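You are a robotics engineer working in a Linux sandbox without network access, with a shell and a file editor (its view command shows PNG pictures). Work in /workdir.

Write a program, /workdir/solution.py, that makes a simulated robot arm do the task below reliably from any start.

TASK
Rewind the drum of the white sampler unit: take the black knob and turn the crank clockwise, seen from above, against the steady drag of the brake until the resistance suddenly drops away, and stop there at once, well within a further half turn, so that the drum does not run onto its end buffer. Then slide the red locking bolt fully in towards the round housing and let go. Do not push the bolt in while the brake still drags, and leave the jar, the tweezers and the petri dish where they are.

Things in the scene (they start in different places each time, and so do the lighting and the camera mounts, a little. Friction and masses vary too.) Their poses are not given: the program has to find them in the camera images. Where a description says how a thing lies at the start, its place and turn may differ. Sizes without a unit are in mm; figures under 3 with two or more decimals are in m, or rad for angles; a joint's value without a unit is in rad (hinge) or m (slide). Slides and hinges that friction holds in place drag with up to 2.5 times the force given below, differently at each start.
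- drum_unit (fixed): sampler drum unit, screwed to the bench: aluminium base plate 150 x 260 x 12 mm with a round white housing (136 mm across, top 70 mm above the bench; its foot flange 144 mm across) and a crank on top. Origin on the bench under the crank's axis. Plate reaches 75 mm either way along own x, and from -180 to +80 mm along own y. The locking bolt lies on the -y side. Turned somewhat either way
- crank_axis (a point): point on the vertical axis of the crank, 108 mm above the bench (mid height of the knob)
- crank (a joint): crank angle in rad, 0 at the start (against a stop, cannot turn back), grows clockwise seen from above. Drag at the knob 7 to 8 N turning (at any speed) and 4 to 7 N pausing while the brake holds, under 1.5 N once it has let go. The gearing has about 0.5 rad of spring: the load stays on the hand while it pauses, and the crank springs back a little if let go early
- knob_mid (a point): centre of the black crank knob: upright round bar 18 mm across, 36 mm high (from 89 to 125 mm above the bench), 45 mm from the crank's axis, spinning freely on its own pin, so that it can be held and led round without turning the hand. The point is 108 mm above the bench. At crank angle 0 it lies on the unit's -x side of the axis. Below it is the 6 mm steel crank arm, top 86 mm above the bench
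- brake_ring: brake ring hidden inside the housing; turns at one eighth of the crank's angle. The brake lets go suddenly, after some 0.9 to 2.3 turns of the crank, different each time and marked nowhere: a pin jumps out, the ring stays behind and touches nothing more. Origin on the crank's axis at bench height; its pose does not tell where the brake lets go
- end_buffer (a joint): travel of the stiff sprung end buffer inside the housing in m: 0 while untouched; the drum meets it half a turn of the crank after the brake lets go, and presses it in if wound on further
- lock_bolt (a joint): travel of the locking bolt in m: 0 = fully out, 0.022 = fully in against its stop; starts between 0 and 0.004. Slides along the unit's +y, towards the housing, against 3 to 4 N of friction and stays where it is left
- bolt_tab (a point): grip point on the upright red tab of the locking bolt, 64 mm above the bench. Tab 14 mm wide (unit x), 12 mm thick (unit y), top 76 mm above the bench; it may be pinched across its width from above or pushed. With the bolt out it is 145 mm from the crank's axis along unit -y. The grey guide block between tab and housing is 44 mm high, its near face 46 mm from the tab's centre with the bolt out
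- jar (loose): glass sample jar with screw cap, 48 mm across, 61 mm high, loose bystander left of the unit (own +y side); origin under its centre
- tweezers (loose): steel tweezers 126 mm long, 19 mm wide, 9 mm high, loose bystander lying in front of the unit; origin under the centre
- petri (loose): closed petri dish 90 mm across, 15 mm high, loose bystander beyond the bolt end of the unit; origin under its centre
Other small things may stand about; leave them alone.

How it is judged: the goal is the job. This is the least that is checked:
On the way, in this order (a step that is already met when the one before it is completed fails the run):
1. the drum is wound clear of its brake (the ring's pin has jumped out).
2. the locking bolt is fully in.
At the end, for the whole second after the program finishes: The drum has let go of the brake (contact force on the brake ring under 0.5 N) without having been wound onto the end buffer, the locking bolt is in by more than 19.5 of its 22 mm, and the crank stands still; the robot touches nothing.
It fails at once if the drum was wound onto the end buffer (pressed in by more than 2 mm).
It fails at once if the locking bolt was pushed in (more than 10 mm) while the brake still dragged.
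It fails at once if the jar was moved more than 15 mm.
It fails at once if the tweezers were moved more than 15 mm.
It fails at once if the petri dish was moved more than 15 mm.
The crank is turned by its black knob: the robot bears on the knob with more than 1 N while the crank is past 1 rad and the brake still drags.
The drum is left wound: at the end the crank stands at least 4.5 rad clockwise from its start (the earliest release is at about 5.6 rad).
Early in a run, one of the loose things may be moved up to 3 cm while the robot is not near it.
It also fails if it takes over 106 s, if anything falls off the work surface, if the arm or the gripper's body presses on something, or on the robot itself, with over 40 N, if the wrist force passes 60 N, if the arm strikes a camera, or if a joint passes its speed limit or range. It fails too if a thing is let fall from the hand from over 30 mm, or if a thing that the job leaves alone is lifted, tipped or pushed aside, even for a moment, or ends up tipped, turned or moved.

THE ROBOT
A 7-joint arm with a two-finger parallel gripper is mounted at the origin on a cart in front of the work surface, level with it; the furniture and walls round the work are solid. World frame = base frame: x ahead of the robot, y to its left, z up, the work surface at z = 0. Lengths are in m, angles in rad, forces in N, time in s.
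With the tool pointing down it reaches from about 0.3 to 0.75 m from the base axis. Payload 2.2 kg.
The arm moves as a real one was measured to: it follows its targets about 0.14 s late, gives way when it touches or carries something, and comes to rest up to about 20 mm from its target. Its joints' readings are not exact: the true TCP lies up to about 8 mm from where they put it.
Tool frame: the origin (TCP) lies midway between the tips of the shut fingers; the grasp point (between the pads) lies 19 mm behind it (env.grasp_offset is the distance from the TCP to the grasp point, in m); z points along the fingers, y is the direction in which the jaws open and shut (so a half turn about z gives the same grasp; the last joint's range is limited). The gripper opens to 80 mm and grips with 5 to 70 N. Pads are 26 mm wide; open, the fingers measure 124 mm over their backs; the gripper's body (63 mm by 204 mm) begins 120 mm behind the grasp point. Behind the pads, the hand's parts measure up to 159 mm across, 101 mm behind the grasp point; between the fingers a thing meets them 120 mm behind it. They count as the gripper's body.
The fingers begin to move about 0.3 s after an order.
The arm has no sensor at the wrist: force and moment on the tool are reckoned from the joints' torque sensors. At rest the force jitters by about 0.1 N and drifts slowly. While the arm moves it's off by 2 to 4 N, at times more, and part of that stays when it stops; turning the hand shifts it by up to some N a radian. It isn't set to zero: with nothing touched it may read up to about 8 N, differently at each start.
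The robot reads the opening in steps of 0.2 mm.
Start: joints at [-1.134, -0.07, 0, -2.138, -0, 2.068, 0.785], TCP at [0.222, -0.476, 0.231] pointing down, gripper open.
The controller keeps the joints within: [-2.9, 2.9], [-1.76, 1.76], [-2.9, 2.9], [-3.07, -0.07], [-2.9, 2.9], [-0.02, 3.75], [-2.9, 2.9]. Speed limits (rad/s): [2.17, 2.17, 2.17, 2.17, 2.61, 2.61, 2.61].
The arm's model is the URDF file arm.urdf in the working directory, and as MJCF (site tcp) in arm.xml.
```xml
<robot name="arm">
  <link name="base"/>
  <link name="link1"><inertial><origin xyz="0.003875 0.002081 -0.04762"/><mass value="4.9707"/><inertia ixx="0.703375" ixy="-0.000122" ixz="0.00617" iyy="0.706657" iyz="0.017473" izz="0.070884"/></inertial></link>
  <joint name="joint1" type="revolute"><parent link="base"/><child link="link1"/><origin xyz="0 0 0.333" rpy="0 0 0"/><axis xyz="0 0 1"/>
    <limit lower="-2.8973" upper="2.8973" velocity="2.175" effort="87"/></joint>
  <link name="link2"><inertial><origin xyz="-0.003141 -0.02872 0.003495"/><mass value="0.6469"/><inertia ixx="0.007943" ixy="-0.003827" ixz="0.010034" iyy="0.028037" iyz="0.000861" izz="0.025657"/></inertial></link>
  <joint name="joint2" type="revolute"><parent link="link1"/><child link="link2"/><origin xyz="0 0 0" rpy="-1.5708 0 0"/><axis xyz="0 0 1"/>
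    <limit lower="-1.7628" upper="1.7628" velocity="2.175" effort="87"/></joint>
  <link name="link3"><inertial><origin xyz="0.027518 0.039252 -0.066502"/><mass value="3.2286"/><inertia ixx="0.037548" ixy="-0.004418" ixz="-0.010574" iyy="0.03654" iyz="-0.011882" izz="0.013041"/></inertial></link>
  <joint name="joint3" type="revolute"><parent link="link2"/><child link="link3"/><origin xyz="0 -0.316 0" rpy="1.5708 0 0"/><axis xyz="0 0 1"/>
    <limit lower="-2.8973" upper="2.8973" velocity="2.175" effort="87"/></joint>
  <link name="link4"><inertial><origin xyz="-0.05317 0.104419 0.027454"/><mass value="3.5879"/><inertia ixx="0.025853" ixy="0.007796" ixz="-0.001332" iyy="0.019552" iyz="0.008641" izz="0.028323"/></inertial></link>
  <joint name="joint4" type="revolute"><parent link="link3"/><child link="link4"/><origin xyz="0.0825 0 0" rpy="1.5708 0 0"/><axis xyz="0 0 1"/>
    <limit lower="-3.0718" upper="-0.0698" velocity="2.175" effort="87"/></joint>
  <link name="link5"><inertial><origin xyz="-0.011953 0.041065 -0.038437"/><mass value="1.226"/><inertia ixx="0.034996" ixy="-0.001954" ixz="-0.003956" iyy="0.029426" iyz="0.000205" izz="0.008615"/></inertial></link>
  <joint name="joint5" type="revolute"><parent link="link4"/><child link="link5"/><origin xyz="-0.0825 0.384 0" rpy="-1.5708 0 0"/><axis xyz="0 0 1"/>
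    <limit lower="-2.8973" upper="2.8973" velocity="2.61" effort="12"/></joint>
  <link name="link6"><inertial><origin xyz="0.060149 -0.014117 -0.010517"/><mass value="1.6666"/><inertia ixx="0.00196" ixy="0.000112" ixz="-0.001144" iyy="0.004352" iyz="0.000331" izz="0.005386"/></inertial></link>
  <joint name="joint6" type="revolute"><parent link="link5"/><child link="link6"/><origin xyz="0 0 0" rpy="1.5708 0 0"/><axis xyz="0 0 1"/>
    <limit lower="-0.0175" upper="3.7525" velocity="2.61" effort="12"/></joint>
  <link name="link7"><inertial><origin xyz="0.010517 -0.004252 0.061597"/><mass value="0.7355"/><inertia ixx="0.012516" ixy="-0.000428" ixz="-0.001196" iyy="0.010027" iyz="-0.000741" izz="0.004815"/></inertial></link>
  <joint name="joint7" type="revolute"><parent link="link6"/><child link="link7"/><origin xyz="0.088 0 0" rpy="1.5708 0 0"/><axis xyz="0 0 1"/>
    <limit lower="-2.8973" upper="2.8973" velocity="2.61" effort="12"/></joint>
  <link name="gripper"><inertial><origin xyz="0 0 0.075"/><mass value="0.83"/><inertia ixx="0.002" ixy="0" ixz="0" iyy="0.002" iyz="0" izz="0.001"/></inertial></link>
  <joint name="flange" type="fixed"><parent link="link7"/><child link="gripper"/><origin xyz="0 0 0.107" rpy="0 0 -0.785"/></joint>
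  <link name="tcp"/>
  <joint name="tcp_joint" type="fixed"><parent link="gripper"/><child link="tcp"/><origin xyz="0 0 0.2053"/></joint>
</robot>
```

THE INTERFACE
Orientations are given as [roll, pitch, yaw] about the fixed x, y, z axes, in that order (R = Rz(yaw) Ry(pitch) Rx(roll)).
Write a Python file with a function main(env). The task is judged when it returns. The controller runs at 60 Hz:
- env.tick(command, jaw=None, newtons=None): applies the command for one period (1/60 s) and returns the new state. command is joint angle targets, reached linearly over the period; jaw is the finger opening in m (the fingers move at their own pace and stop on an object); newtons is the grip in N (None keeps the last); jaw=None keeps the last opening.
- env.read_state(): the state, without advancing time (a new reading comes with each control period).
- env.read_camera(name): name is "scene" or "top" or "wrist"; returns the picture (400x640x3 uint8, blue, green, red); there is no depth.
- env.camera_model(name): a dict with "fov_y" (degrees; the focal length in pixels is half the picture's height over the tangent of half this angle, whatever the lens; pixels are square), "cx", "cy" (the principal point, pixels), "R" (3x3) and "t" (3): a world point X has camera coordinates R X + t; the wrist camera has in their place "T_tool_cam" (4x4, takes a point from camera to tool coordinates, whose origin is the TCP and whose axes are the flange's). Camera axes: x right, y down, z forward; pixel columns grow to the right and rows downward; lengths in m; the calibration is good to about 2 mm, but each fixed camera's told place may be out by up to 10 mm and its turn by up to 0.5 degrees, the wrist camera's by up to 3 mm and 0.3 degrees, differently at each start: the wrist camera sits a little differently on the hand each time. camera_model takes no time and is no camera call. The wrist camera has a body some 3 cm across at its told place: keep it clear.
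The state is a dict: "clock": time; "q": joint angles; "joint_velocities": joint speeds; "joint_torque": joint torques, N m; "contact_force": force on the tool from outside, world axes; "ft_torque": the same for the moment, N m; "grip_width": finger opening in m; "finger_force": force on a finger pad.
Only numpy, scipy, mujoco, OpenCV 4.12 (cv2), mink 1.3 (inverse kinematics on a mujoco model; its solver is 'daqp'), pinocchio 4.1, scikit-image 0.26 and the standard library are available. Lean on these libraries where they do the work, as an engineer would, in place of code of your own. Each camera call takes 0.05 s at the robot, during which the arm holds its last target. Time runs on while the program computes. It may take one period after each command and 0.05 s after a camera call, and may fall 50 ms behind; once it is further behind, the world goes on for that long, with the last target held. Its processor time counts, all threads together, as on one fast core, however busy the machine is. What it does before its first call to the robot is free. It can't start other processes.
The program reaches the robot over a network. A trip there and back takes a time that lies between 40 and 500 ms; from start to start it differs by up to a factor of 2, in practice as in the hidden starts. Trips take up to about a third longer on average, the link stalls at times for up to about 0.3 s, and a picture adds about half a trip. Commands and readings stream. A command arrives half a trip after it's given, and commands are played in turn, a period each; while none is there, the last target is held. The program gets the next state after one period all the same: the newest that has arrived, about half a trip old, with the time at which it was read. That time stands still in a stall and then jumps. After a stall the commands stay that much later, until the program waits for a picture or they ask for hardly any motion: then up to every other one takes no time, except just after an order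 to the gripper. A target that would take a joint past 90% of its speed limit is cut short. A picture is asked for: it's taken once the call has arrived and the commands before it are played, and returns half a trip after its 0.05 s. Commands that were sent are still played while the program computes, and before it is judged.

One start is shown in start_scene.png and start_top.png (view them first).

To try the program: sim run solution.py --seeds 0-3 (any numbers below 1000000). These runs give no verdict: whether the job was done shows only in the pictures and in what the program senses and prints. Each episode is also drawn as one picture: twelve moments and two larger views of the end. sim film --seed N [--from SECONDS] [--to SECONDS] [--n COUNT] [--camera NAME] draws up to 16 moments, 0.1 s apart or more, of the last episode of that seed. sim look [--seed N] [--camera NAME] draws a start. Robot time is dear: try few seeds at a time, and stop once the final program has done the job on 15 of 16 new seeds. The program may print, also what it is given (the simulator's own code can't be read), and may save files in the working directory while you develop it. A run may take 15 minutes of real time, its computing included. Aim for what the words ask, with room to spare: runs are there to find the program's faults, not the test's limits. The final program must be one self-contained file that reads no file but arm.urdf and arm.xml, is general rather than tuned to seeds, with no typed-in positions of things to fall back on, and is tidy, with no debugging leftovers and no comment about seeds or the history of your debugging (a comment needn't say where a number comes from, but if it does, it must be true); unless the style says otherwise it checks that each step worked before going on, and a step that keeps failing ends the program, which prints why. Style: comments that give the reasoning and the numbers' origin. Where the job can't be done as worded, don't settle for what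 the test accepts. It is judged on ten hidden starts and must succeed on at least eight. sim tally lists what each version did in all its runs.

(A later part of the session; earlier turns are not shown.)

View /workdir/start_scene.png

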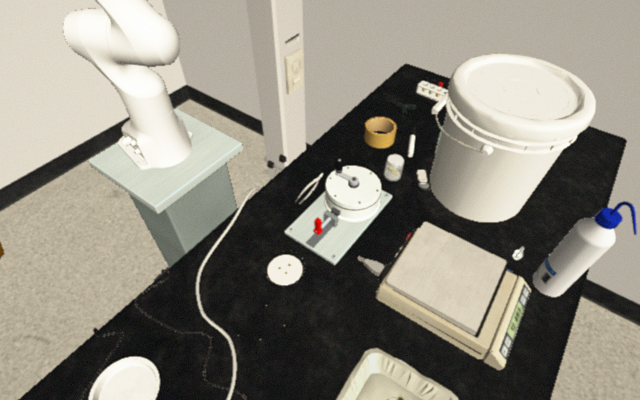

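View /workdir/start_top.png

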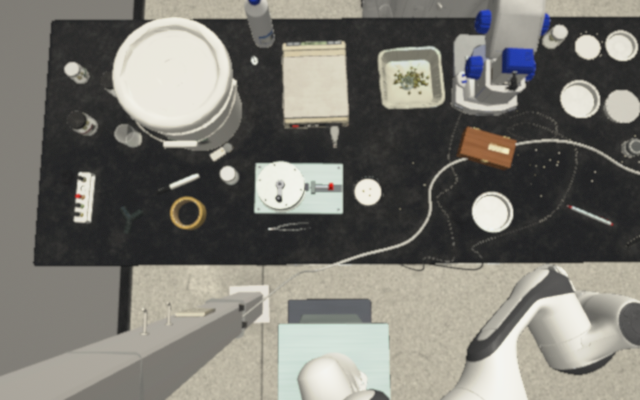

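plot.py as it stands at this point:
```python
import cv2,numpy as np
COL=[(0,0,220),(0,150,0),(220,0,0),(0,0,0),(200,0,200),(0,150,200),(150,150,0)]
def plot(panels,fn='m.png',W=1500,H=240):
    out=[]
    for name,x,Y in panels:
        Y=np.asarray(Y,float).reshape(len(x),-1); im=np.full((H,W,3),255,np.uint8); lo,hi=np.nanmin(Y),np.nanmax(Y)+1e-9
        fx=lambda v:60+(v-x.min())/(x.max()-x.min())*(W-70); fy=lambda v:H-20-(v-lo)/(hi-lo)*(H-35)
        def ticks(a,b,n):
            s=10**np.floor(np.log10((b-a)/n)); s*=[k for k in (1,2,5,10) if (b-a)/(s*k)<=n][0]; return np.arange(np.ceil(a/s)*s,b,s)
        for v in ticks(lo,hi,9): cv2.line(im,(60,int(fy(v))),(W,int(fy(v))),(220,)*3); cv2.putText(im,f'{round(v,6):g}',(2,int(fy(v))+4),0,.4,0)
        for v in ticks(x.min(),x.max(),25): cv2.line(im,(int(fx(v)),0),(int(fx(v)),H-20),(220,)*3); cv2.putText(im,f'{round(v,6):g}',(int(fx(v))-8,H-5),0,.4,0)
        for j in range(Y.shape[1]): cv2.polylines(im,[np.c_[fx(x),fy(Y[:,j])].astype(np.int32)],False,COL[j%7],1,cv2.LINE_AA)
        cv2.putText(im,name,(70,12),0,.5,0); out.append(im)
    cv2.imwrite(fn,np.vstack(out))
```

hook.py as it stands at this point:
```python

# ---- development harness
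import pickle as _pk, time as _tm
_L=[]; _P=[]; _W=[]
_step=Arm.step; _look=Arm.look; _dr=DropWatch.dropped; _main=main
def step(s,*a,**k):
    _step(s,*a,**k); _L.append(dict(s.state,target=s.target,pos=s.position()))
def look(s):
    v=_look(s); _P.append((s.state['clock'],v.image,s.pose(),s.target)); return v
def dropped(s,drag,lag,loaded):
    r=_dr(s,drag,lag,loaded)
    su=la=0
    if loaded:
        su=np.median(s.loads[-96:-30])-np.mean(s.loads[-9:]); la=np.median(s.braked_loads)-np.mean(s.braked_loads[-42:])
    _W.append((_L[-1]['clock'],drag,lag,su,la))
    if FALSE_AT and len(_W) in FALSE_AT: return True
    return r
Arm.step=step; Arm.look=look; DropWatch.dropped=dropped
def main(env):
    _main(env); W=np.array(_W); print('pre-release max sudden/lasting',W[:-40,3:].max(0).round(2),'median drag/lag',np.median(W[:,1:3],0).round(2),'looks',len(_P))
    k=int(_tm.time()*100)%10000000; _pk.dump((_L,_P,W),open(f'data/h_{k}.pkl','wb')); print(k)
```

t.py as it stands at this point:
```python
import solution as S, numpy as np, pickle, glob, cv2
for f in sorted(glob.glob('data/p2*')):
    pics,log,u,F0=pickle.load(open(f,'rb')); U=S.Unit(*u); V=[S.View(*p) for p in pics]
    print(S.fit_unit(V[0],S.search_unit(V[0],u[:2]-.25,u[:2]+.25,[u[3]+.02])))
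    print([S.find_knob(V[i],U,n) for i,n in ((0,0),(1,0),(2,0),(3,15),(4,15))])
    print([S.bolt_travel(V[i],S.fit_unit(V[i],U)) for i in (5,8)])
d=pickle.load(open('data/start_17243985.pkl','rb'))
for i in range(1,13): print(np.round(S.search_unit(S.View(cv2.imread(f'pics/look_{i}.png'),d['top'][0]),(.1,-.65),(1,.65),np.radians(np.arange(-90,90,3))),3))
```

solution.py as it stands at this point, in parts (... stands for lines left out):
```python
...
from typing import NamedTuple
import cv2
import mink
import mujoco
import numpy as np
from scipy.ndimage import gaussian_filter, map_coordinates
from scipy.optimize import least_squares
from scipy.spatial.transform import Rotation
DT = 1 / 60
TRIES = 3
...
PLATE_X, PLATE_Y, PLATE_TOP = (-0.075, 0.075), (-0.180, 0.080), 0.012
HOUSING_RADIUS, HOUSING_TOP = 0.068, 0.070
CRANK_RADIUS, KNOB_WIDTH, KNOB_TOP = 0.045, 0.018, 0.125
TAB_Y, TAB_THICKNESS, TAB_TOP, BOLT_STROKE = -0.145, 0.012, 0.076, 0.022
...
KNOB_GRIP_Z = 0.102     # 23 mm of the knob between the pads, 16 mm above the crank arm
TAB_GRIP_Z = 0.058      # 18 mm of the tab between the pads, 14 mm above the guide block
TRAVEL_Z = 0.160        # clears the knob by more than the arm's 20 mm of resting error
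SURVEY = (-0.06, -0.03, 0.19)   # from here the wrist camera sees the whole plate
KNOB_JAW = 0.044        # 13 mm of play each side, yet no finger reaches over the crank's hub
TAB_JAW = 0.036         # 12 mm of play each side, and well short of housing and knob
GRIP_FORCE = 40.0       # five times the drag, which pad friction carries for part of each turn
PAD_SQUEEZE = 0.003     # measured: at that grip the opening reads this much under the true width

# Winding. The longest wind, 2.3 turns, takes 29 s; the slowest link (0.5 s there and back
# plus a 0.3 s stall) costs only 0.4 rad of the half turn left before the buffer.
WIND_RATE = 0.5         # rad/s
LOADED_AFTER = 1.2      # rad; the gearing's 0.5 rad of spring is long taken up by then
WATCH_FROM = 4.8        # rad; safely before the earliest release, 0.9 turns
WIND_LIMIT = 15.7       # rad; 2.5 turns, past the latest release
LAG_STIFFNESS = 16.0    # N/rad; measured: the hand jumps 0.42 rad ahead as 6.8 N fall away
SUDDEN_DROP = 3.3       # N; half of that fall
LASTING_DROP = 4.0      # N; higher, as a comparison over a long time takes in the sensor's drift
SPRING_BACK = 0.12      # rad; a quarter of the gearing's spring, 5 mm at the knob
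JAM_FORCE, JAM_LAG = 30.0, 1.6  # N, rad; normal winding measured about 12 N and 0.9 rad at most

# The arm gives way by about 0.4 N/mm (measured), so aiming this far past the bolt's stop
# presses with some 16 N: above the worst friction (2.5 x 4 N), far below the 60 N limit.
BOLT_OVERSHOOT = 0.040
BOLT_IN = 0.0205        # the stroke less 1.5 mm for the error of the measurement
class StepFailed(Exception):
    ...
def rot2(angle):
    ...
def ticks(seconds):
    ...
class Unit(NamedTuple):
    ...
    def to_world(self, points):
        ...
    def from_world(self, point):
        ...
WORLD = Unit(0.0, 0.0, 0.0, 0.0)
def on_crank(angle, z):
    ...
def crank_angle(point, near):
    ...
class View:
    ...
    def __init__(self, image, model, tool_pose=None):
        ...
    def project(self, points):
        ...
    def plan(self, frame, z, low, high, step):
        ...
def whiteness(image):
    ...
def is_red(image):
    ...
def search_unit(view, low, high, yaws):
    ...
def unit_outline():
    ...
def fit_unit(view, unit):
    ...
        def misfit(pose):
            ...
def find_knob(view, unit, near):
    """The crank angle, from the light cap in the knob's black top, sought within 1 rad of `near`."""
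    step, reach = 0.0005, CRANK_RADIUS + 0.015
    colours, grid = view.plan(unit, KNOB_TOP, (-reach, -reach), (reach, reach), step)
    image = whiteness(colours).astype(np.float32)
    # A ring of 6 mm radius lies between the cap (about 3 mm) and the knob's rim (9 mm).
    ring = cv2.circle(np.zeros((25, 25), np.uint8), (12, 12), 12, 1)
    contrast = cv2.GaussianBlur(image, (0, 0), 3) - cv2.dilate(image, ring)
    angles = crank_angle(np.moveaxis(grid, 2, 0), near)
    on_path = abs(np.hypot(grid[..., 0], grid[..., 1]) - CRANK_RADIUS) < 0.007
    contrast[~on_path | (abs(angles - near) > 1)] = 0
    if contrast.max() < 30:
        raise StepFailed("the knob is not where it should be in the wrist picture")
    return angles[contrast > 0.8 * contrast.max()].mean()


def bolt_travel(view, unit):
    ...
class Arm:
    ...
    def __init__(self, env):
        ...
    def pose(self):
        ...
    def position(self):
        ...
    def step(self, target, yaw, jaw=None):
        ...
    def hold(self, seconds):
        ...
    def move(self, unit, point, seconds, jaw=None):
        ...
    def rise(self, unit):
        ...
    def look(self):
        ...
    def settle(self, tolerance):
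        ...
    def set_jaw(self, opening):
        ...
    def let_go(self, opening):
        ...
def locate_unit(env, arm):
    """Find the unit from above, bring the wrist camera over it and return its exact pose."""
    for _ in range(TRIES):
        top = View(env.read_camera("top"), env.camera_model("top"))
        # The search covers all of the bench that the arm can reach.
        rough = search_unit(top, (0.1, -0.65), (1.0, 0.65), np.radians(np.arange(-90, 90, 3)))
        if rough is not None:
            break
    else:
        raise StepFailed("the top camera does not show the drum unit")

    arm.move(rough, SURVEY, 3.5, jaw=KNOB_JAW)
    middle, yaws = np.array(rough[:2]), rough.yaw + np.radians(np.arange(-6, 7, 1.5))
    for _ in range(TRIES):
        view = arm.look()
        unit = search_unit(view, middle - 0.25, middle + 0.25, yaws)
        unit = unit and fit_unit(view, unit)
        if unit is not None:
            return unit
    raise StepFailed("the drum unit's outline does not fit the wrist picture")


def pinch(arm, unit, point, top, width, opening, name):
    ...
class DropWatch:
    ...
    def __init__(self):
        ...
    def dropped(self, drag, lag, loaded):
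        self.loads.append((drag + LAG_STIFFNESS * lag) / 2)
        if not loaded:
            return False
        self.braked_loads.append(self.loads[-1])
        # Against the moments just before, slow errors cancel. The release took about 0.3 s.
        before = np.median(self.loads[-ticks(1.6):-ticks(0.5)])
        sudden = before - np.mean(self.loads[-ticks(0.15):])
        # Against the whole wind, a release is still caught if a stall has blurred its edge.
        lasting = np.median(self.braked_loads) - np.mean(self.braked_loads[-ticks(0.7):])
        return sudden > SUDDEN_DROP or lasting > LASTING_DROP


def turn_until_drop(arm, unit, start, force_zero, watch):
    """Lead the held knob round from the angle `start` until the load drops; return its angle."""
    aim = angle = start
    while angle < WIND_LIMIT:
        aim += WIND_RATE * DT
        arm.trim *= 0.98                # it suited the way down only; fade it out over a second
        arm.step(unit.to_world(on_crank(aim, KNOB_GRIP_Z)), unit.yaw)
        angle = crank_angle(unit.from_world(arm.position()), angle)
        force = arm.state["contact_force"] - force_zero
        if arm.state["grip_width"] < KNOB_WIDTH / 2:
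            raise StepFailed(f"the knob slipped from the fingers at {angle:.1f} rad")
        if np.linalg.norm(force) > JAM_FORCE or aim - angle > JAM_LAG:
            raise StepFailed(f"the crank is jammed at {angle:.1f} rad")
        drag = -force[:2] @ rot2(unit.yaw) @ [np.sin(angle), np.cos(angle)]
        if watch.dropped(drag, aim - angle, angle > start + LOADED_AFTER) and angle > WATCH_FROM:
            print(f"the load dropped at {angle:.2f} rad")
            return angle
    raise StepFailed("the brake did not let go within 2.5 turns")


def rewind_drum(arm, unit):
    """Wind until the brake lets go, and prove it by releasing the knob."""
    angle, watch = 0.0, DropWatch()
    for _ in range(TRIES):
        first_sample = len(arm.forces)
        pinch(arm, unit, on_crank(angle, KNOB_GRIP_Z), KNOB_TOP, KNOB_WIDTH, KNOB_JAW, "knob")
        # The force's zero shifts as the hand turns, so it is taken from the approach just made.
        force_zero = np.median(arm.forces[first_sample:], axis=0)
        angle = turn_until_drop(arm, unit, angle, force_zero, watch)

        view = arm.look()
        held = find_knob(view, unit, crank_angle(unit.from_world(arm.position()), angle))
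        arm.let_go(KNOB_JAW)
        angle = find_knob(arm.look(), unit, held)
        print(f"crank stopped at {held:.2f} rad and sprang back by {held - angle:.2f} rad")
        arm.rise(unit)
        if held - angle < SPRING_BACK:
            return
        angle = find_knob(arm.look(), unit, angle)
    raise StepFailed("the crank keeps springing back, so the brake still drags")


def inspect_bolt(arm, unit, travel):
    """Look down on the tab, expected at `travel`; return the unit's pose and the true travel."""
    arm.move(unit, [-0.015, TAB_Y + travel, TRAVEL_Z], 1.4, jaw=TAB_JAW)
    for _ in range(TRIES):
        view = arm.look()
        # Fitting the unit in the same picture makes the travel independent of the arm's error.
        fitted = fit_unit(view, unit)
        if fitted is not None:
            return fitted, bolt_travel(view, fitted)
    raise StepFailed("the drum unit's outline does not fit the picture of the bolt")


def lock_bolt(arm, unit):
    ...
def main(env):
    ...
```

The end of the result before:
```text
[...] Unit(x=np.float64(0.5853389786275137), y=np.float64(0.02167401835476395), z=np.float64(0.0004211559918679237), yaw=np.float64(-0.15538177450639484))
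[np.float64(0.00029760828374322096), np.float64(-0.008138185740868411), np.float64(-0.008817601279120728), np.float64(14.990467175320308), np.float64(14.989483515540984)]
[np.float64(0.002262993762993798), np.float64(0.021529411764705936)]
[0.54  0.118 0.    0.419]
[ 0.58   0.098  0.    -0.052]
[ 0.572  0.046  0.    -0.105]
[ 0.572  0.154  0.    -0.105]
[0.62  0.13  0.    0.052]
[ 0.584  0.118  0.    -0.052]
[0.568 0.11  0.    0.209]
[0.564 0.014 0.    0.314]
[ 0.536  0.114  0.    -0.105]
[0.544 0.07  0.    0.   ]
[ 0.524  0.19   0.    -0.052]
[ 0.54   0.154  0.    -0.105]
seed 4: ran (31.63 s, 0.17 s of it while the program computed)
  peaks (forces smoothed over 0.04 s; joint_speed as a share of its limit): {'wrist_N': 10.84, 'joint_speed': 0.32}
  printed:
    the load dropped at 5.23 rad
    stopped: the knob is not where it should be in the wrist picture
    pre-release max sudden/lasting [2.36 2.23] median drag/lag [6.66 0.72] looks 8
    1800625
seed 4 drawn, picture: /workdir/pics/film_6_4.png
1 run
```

```bash
cd /workdir; python -c "
import pickle,cv2,numpy as np
L,P,W=pickle.load(open('data/h_1800625.pkl','rb')); print([round(p[0],1) for p in P])
cv2.imwrite('m.png',np.hstack([cv2.resize(p[1][100:400,170:470],None,fx=2,fy=2) for p in P[-3:]]))"
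```

View /workdir/m.png

```text
[4.5, 6.5, 7.1, 8.7, 9.4, 10.1, 23.8, 25.7]
```

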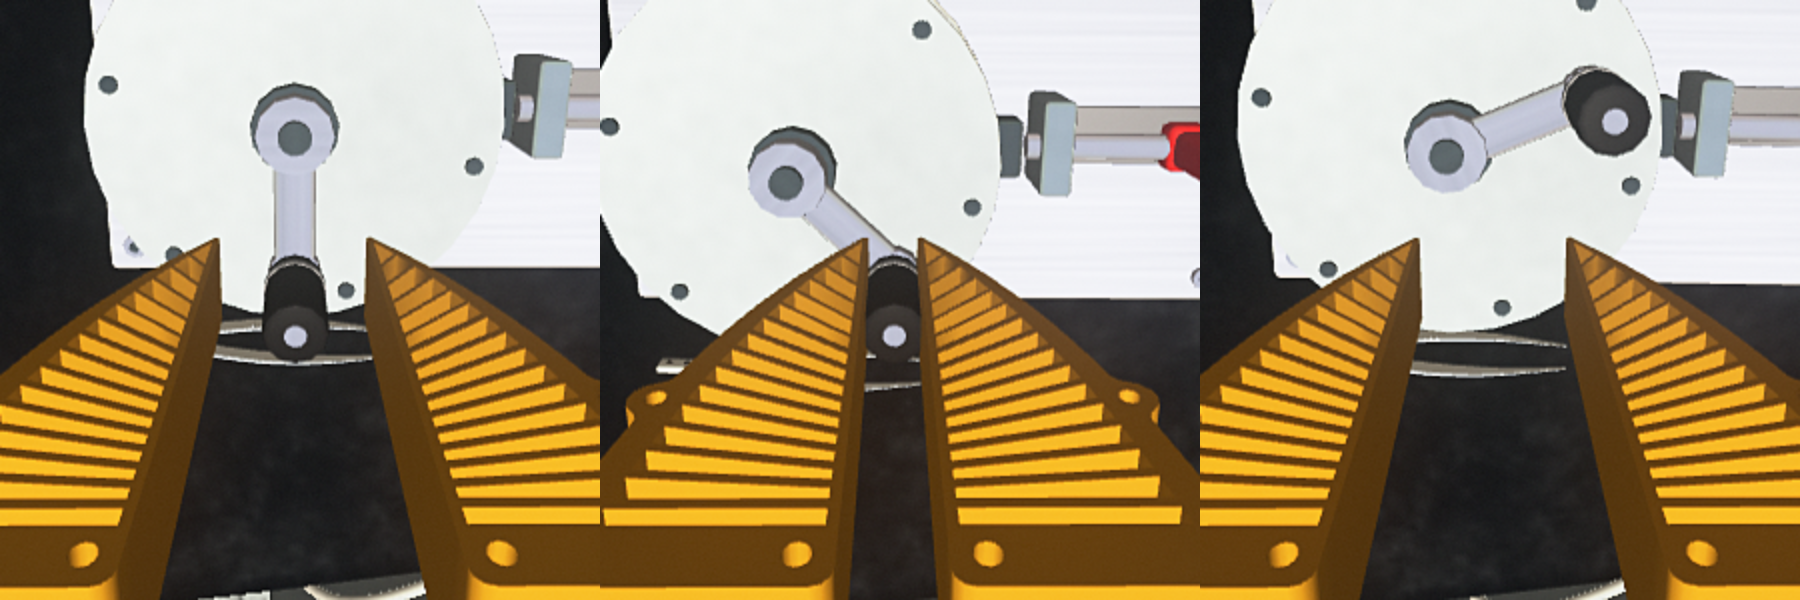

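```bash
cd /workdir; python - <<'E'
s=open('solution.py').read()
def rep(a,b):
    global s
    assert s.count(a)==1,a
    s=s.replace(a,b)
rep('''    """The crank angle, from the light cap in the knob's black top, sought within 1 rad of `near`."""''',
'''    """The crank angle, within half a turn of `near`, from the light cap in the knob's black top.

    None if the cap is hidden.
    """''')
rep('''    angles = crank_angle(np.moveaxis(grid, 2, 0), near)
    on_path = abs(np.hypot(grid[..., 0], grid[..., 1]) - CRANK_RADIUS) < 0.007
    contrast[~on_path | (abs(angles - near) > 1)] = 0
    if contrast.max() < 30:
        raise StepFailed("the knob is not where it should be in the wrist picture")
    return angles[contrast > 0.8 * contrast.max()].mean()
''','''    on_path = abs(np.hypot(grid[..., 0], grid[..., 1]) - CRANK_RADIUS) < 0.007
    _, peak, _, (column, row) = cv2.minMaxLoc(contrast * on_path)
    return crank_angle(grid[row, column], near) if peak > 30 else None
''')
rep('''SPRING_BACK = 0.12      # rad; a quarter of the gearing's spring, 5 mm at the knob''',
'''SPRING_BACK = 0.25      # rad; half the gearing's spring, 11 mm at the knob''')
rep('''LOADED_AFTER = 1.2      # rad; the gearing's 0.5 rad of spring is long taken up by then''',
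'''FIRST_LOADED = 1.2      # rad; the gearing's 0.5 rad of spring is long taken up by then''')
rep("np.mean(self.braked_loads[-ticks(0.7):])","np.mean(self.loads[-ticks(0.7):])")
rep('''def turn_until_drop(arm, unit, start, force_zero, watch):
    """Lead the held knob round from the angle `start` until the load drops; return its angle."""
''','''def turn_until_drop(arm, unit, start, loaded_from, force_zero, watch):
    """Lead the held knob round from `start` until the load drops; return the angle it stops at."""
''')
rep("angle > start + LOADED_AFTER)","angle > loaded_from)")
rep('''            print(f"the load dropped at {angle:.2f} rad")
            return angle
''','''            arm.look()
            stop = crank_angle(unit.from_world(arm.position()), angle)
            print(f"the load dropped at {angle:.2f} rad; stopped at {stop:.2f} rad")
            return stop
''')
a=s.index('def rewind_drum'); b=s.index('def inspect_bolt')
s=s[:a]+'''def knob_at_rest(arm, unit, left_at):
    """The angle of the crank that was let go at `left_at`, seen with the hand lifted clear."""
    near = left_at - 1.0                # let go under load it flies back, by 1.1 rad in a trial
    angle = find_knob(arm.look(), unit, near)
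    if angle is None:                   # behind a finger
        arm.move(unit, SURVEY, 1.2)
        angle = find_knob(arm.look(), unit, near)
    if angle is None:
        raise StepFailed("the wrist camera does not show the knob")
    return angle


def rewind_drum(arm, unit):
    """Wind until the brake lets go, and prove it by releasing the knob."""
    angle, loaded_from, watch = 0.0, FIRST_LOADED, DropWatch()
    for _ in range(TRIES):
        first_sample = len(arm.forces)
        pinch(arm, unit, on_crank(angle, KNOB_GRIP_Z), KNOB_TOP, KNOB_WIDTH, KNOB_JAW, "knob")
        # The force's zero shifts as the hand turns, so it is taken from the approach just made.
        force_zero = np.median(arm.forces[first_sample:], axis=0)
        stop = turn_until_drop(arm, unit, angle, loaded_from, force_zero, watch)
        arm.let_go(KNOB_JAW)
        arm.rise(unit)
        angle = knob_at_rest(arm, unit, stop)
        print(f"let go, the crank rests at {angle:.2f} rad")
        if stop - angle < SPRING_BACK:
            return
        loaded_from = stop + 0.3        # the full load is back once the old stop is passed
    raise StepFailed("the crank keeps springing back, so the brake still drags")


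'''+s[b:]
open('solution.py','w').write(s)
E
sed -i 's/np.mean(s.braked_loads\[-42:\])/np.mean(s.loads[-42:])/' hook.py
(cat solution.py hook.py; echo "FALSE_AT=(820,1330)") > dev_false.py; sim run dev_false.py --seeds 4
(cat solution.py hook.py; echo "FALSE_AT=()") > dev.py;  sim run dev.py --seeds 5-7
```

```text
seed 4: ran (88.83 s, 0.3 s of it while the program computed)
  peaks (forces smoothed over 0.04 s; joint_speed as a share of its limit): {'wrist_N': 17.77, 'joint_speed': 0.32}
  printed:
    the load dropped at 6.20 rad; stopped at 6.33 rad
    let go, the crank rests at 4.73 rad
    the load dropped at 8.23 rad; stopped at 8.50 rad
    let go, the crank rests at 6.83 rad
    the load dropped at 13.23 rad; stopped at 13.68 rad
    let go, the crank rests at 13.62 rad
    the bolt is in by 21.6 mm
    done: drum rewound and bolt locked
    pre-release max sudden/lasting [2.36 2.23] median drag/lag [6.5  0.72] looks 28
    1818222
seed 4 drawn, picture: /workdir/pics/film_7_4.png
1 run
seed 5: ran (64.17 s, 0.3 s of it while the program computed)
  peaks (forces smoothed over 0.04 s; joint_speed as a share of its limit): {'wrist_N': 15.65, 'joint_speed': 0.41}
  printed:
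    the load dropped at 14.24 rad; stopped at 14.82 rad
    let go, the crank rests at 14.75 rad
    the bolt is in by 21.6 mm
    done: drum rewound and bolt locked
    pre-release max sudden/lasting [1.49 0.89] median drag/lag [8.46 0.81] looks 14
    1827508
seed 6: ran (55.22 s, 0.27 s of it while the program computed)
  peaks (forces smoothed over 0.04 s; joint_speed as a share of its limit): {'wrist_N': 15.3, 'joint_speed': 0.37}
  printed:
    the load dropped at 10.80 rad; stopped at 11.30 rad
    let go, the crank rests at 11.37 rad
    the bolt is in by 21.5 mm
    done: drum rewound and bolt locked
    pre-release max sudden/lasting [1.55 0.55] median drag/lag [8.27 0.8 ] looks 14
    1826238
seed 7: ran (48.13 s, 0.28 s of it while the program computed)
  peaks (forces smoothed over 0.04 s; joint_speed as a share of its limit): {'wrist_N': 18.01, 'joint_speed': 0.35}
  printed:
    the load dropped at 7.50 rad; stopped at 8.03 rad
    let go, the crank rests at 7.93 rad
    the bolt is in by 21.8 mm
    done: drum rewound and bolt locked
    pre-release max sudden/lasting [1.44 1.12] median drag/lag [8.34 0.8 ] looks 14
    1825170
seed 5 drawn, picture: /workdir/pics/film_10_5.png
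seed 6 drawn, picture: /workdir/pics/film_10_6.png
seed 7 drawn, picture: /workdir/pics/film_10_7.png
3 run
```

```bash
cd /workdir; cat > an2.py <<'E'
import pickle,sys,cv2,numpy as np
from plot import *
Pn=[];ims=[]
for f in sys.argv[1:]:
    L,P,W=pickle.load(open(f,'rb')); Pn.append((f+' drag,16lag,sudden,lasting',np.arange(len(W))/60,W[:,1:]*[1,16,1,1]))
    k=[i for i,p in enumerate(P) if p[0]>W[-1,0]][0]
    ims.append(np.hstack([P[i][1][40:380,120:560] for i in (k,k+1,k+2,-1)]))
    t=np.array([l['clock'] for l in L]); pos=np.array([l['pos'] for l in L]); m=(t>P[k][0]-.1)&(t<P[k+1][0])
    print(((pos[m]-pos[m][0])*1e3)[::20].round(1).T)
plot(Pn); cv2.imwrite('m2.png',np.vstack(ims))
E
python an2.py data/h_1827508.pkl data/h_1826238.pkl data/h_1825170.pkl data/h_1818222.pkl
```

View /workdir/m.png

View /workdir/m2.png

View /workdir/pics/film_10_5.png

```text
[[ 0.  -0.   0.7  1.3  1.3  1.3  3.5  5.5]
 [ 0.   0.  -2.4 -4.6 -4.6 -4.6 -4.  -3.4]
 [ 0.   0.  -0.  -0.  -0.  -0.   8.5 46.8]]
[[ 0.  -0.  -3.9 -4.9 -4.9 -3.4 -5.1 -5.6]
 [ 0.  -0.   0.7  0.8  0.8  1.   0.8  0.9]
 [ 0.  -0.  -3.2 -4.  -4.   0.7 14.7 47.4]]
[[ 0.  -0.   0.8  0.9  0.9  5.1 10.   9.5]
 [ 0.   0.  -2.4 -2.9 -2.9 -2.  -1.1 -1.3]
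 [ 0.  -0.   0.2  0.2  0.3  5.1 33.2 53.3]]
[[ 0.   0.   0.1  0.3  0.4  3.7  9.1  8.9]
 [ 0.  -0.  -0.   0.   0.   0.4  0.8  0.6]
 [ 0.   0.  -1.1 -1.7 -1.7  2.5 28.1 50.6]]
```

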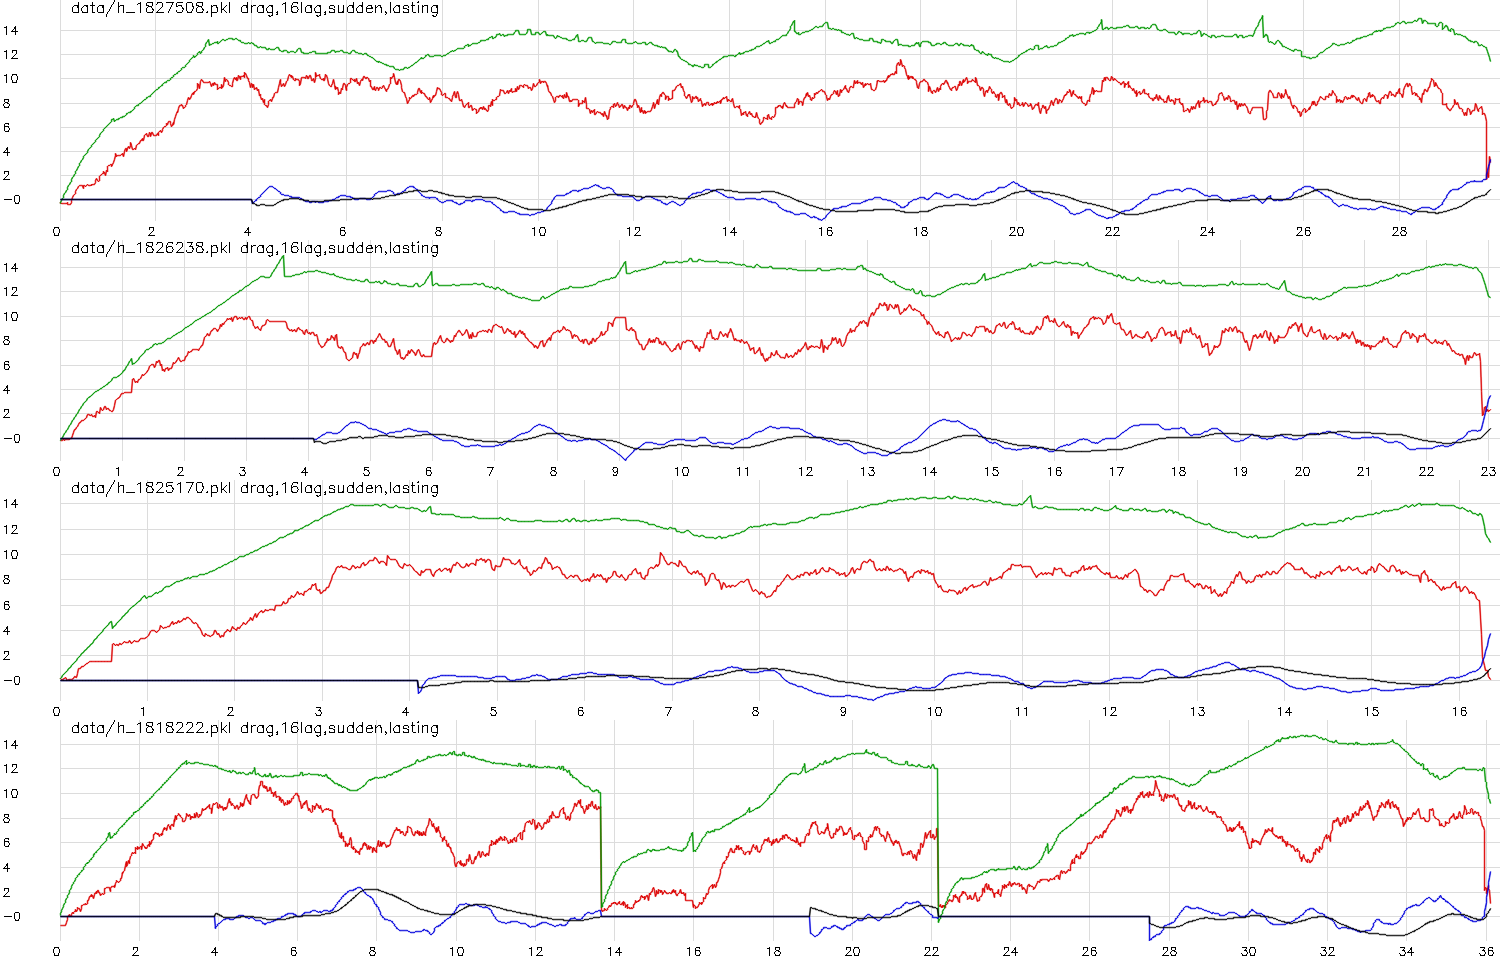

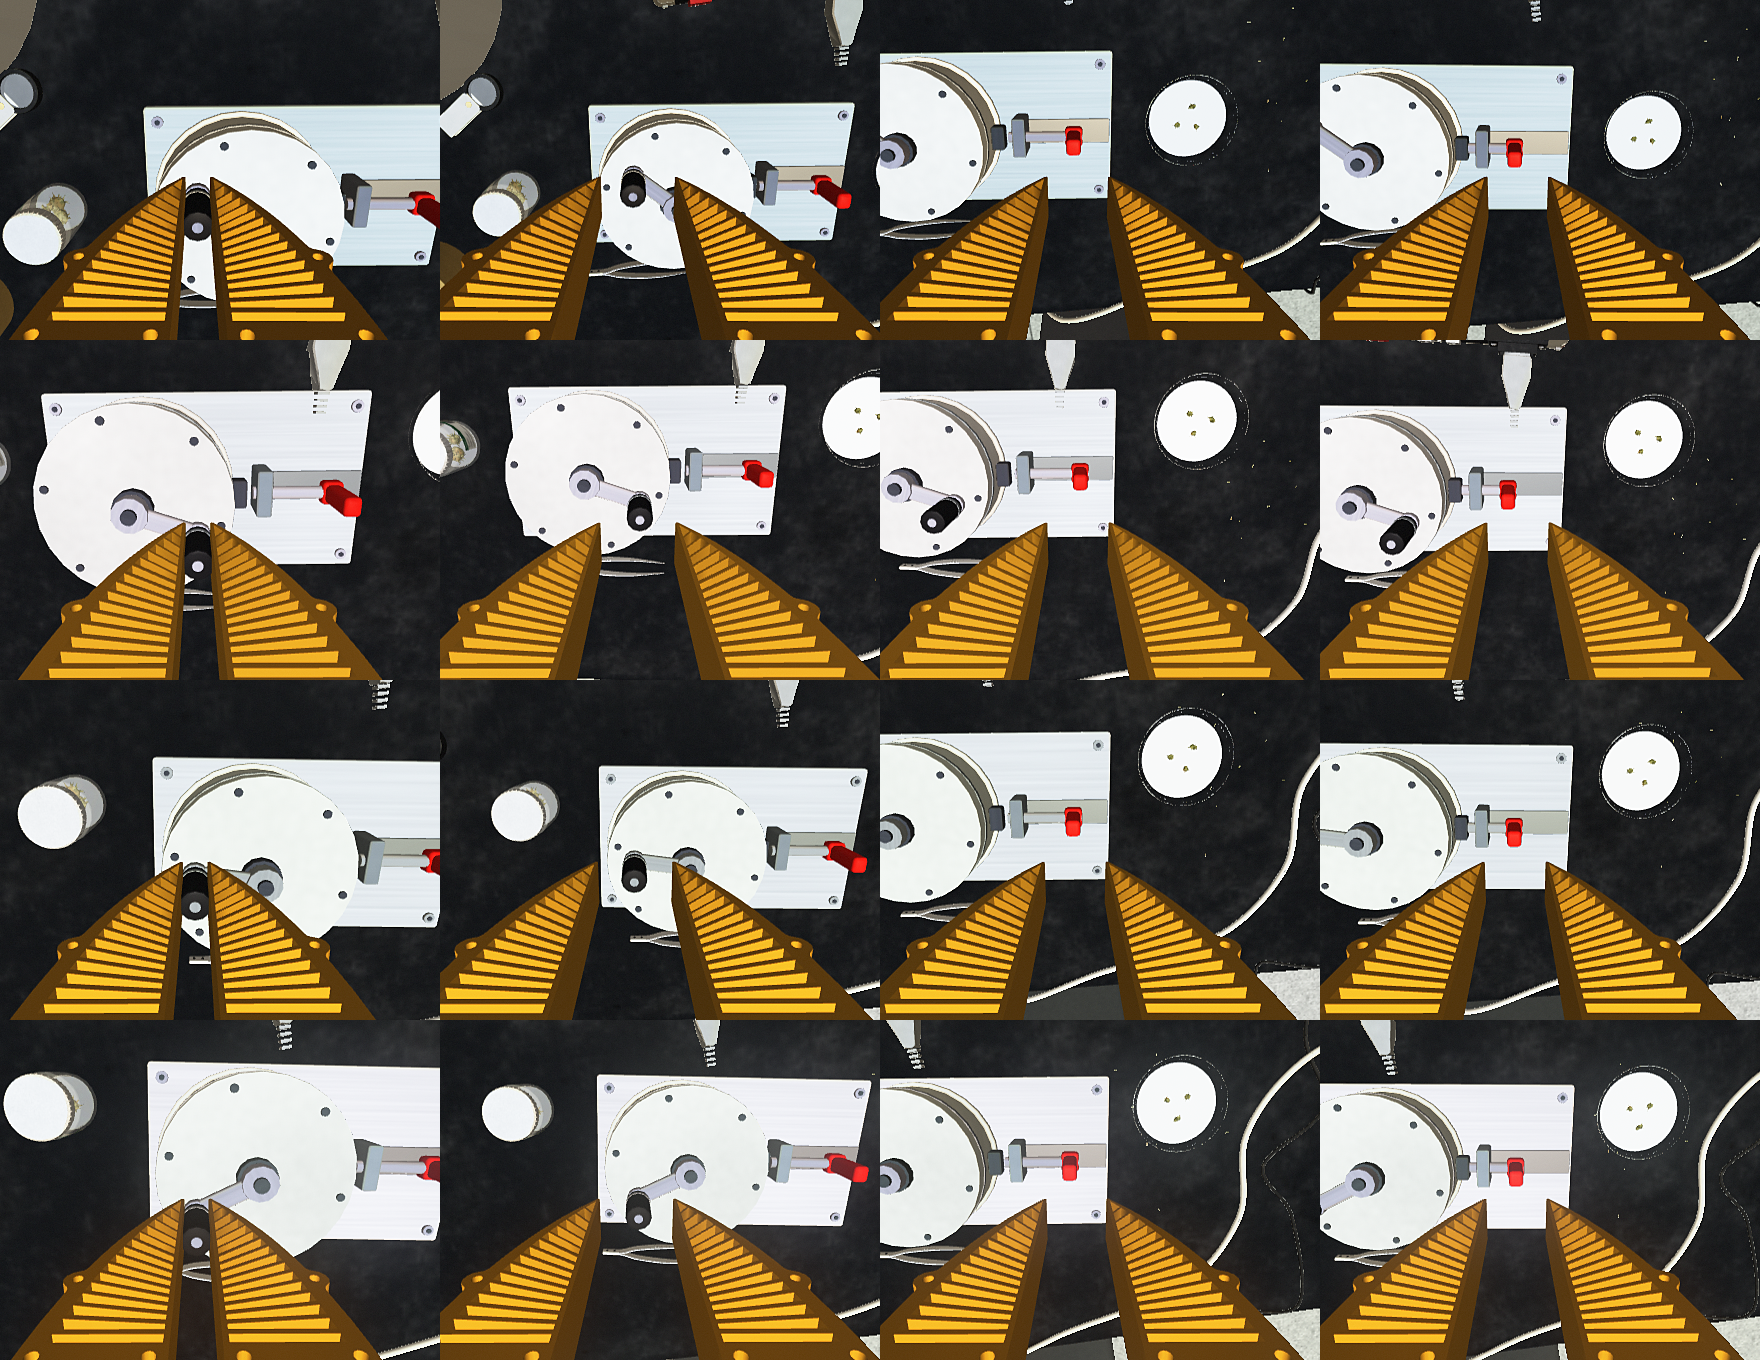

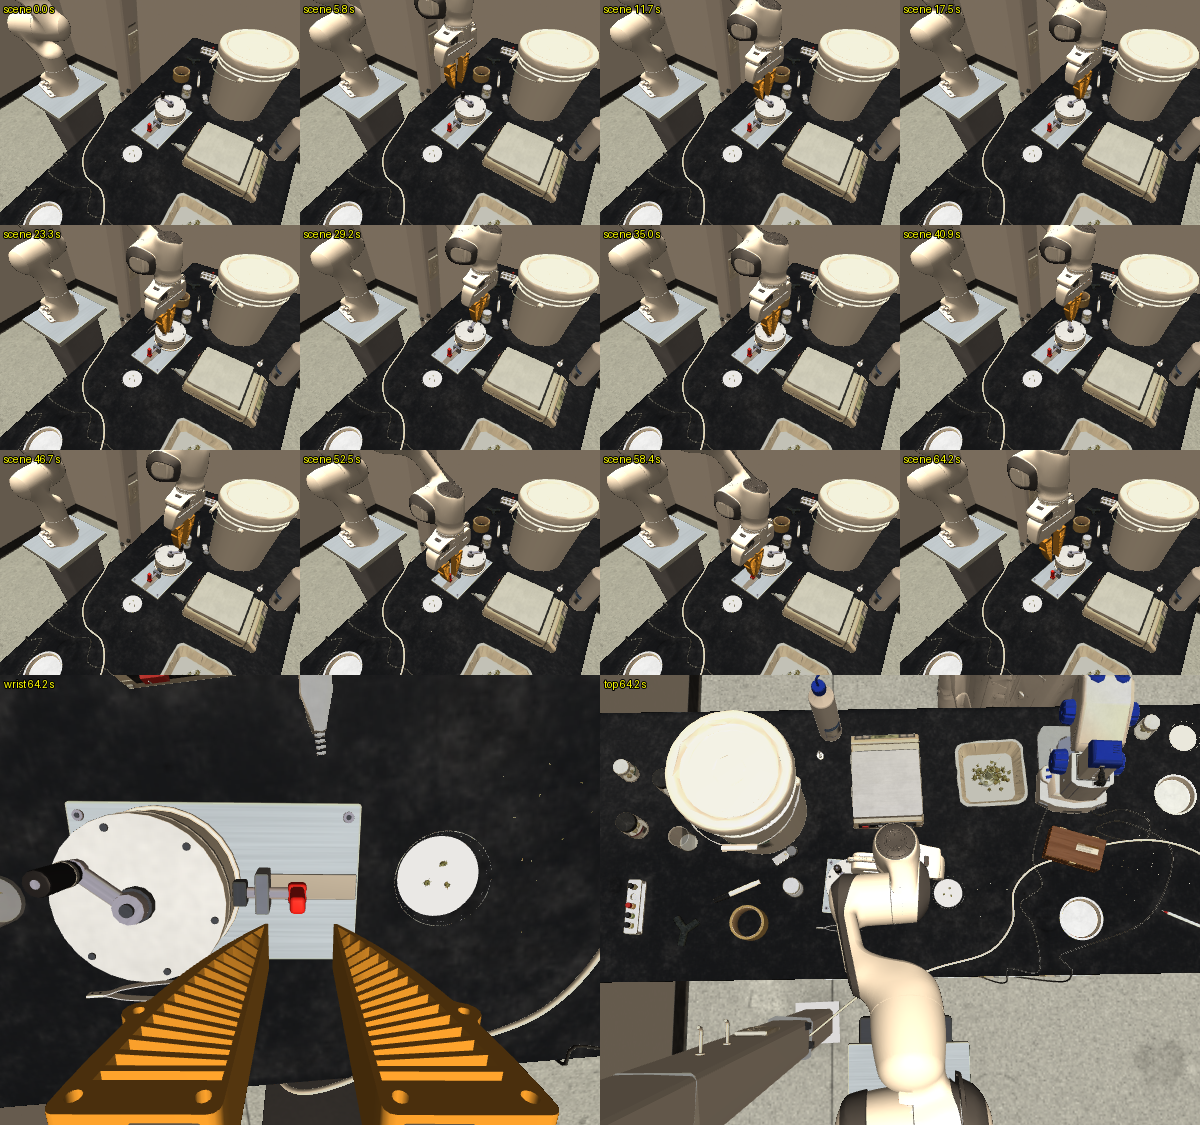

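```bash
cd /workdir; python - <<'E'
s=open('solution.py').read()
def rep(a,b):
    global s
    assert s.count(a)==1,a
    s=s.replace(a,b)
rep('''SPRING_BACK = 0.25      # rad; half the gearing's spring, 11 mm at the knob''',
'''SPRING_BACK = 0.3       # rad; between an off-centre grip (0.1) and the gearing's spring (0.5)''')
rep("# let go under load it flies back, by 1.1 rad in a trial","# let go under load it flies back, 1.1 to 1.7 rad as measured")
open('solution.py','w').write(s)
E
for s in $(seq 20 59); do p=$(sim look --seed $s --camera top | awk '{print $2}'); cp $p data/top_$s.png; done
cat > t.py <<'E'
import solution as S, numpy as np, pickle, cv2
d=pickle.load(open('data/start_17243985.pkl','rb'))
for i in range(20,60):
    im=cv2.imread(f'data/top_{i}.png'); v=S.View(im,d['top'][0]); u=S.search_unit(v,(.1,-.65),(1,.65),np.radians(np.arange(-90,90,3)))
    r=cv2.matchTemplate(im,d['top'][1][30:150,110:245],cv2.TM_CCOEFF_NORMED); l=np.array(cv2.minMaxLoc(r)[3])-[110,30]
    p=v.project(np.array([u.x,u.y,0])); print(i,np.round(u,3),S.is_red(im[150:260,280:400]).sum(),np.linalg.norm(p-l-[173,76]).round())
E
python t.py
```

```text
20 [ 0.56   0.07   0.    -0.262] 27 185.0
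21 [ 0.576  0.066  0.    -0.314] 24 178.0
22 [0.52  0.154 0.    0.105] 25 163.0
23 [0.58  0.166 0.    0.   ] 26 160.0
24 [0.54  0.086 0.    0.419] 23 183.0
25 [0.556 0.146 0.    0.157] 21 169.0
26 [0.556 0.098 0.    0.367] 24 175.0
27 [0.568 0.118 0.    0.419] 24 173.0
28 [0.512 0.206 0.    0.   ] 26 168.0
29 [0.492 0.058 0.    0.367] 28 194.0
30 [0.612 0.11  0.    0.209] 20 160.0
31 [0.524 0.09  0.    0.262] 23 187.0
32 [ 0.584 -0.01   0.     0.367] 29 201.0
33 [ 0.584 -0.01   0.    -0.052] 25 188.0
34 [0.568 0.126 0.    0.105] 20 171.0
35 [0.468 0.138 0.    0.681] 19 188.0
36 [0.596 0.09  0.    0.157] 23 161.0
37 [0.528 0.174 0.    0.419] 28 160.0
38 [0.568 0.09  0.    0.314] 24 171.0
39 [ 0.568  0.09   0.    -0.105] 24 173.0
40 [ 0.588  0.054  0.    -0.367] 24 175.0
41 [0.484 0.142 0.    0.524] 18 177.0
42 [0.48  0.074 0.    0.262] 23 197.0
43 [ 0.588 -0.038  0.     0.262] 28 206.0
44 [0.568 0.046 0.    0.419] 25 183.0
45 [0.472 0.09  0.    0.367] 23 194.0
46 [ 0.556  0.062  0.    -0.209] 20 185.0
47 [ 0.568  0.102  0.    -0.052] 23 173.0
48 [0.576 0.038 0.    0.105] 24 181.0
49 [0.544 0.038 0.    0.052] 23 188.0
50 [0.532 0.074 0.    0.262] 26 183.0
51 [ 0.624  0.058  0.    -0.314] 27 183.0
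52 [ 0.572  0.054  0.    -0.314] 29 184.0
53 [0.584 0.046 0.    0.419] 26 178.0
54 [0.54  0.15  0.    0.367] 20 165.0
55 [ 0.544  0.178  0.    -0.105] 22 166.0
56 [0.572 0.038 0.    0.262] 25 188.0
57 [0.516 0.126 0.    0.209] 25 169.0
58 [ 0.516  0.182  0.    -0.157] 23 173.0
59 [0.6  0.17 0.   0.  ] 25 147.0
```

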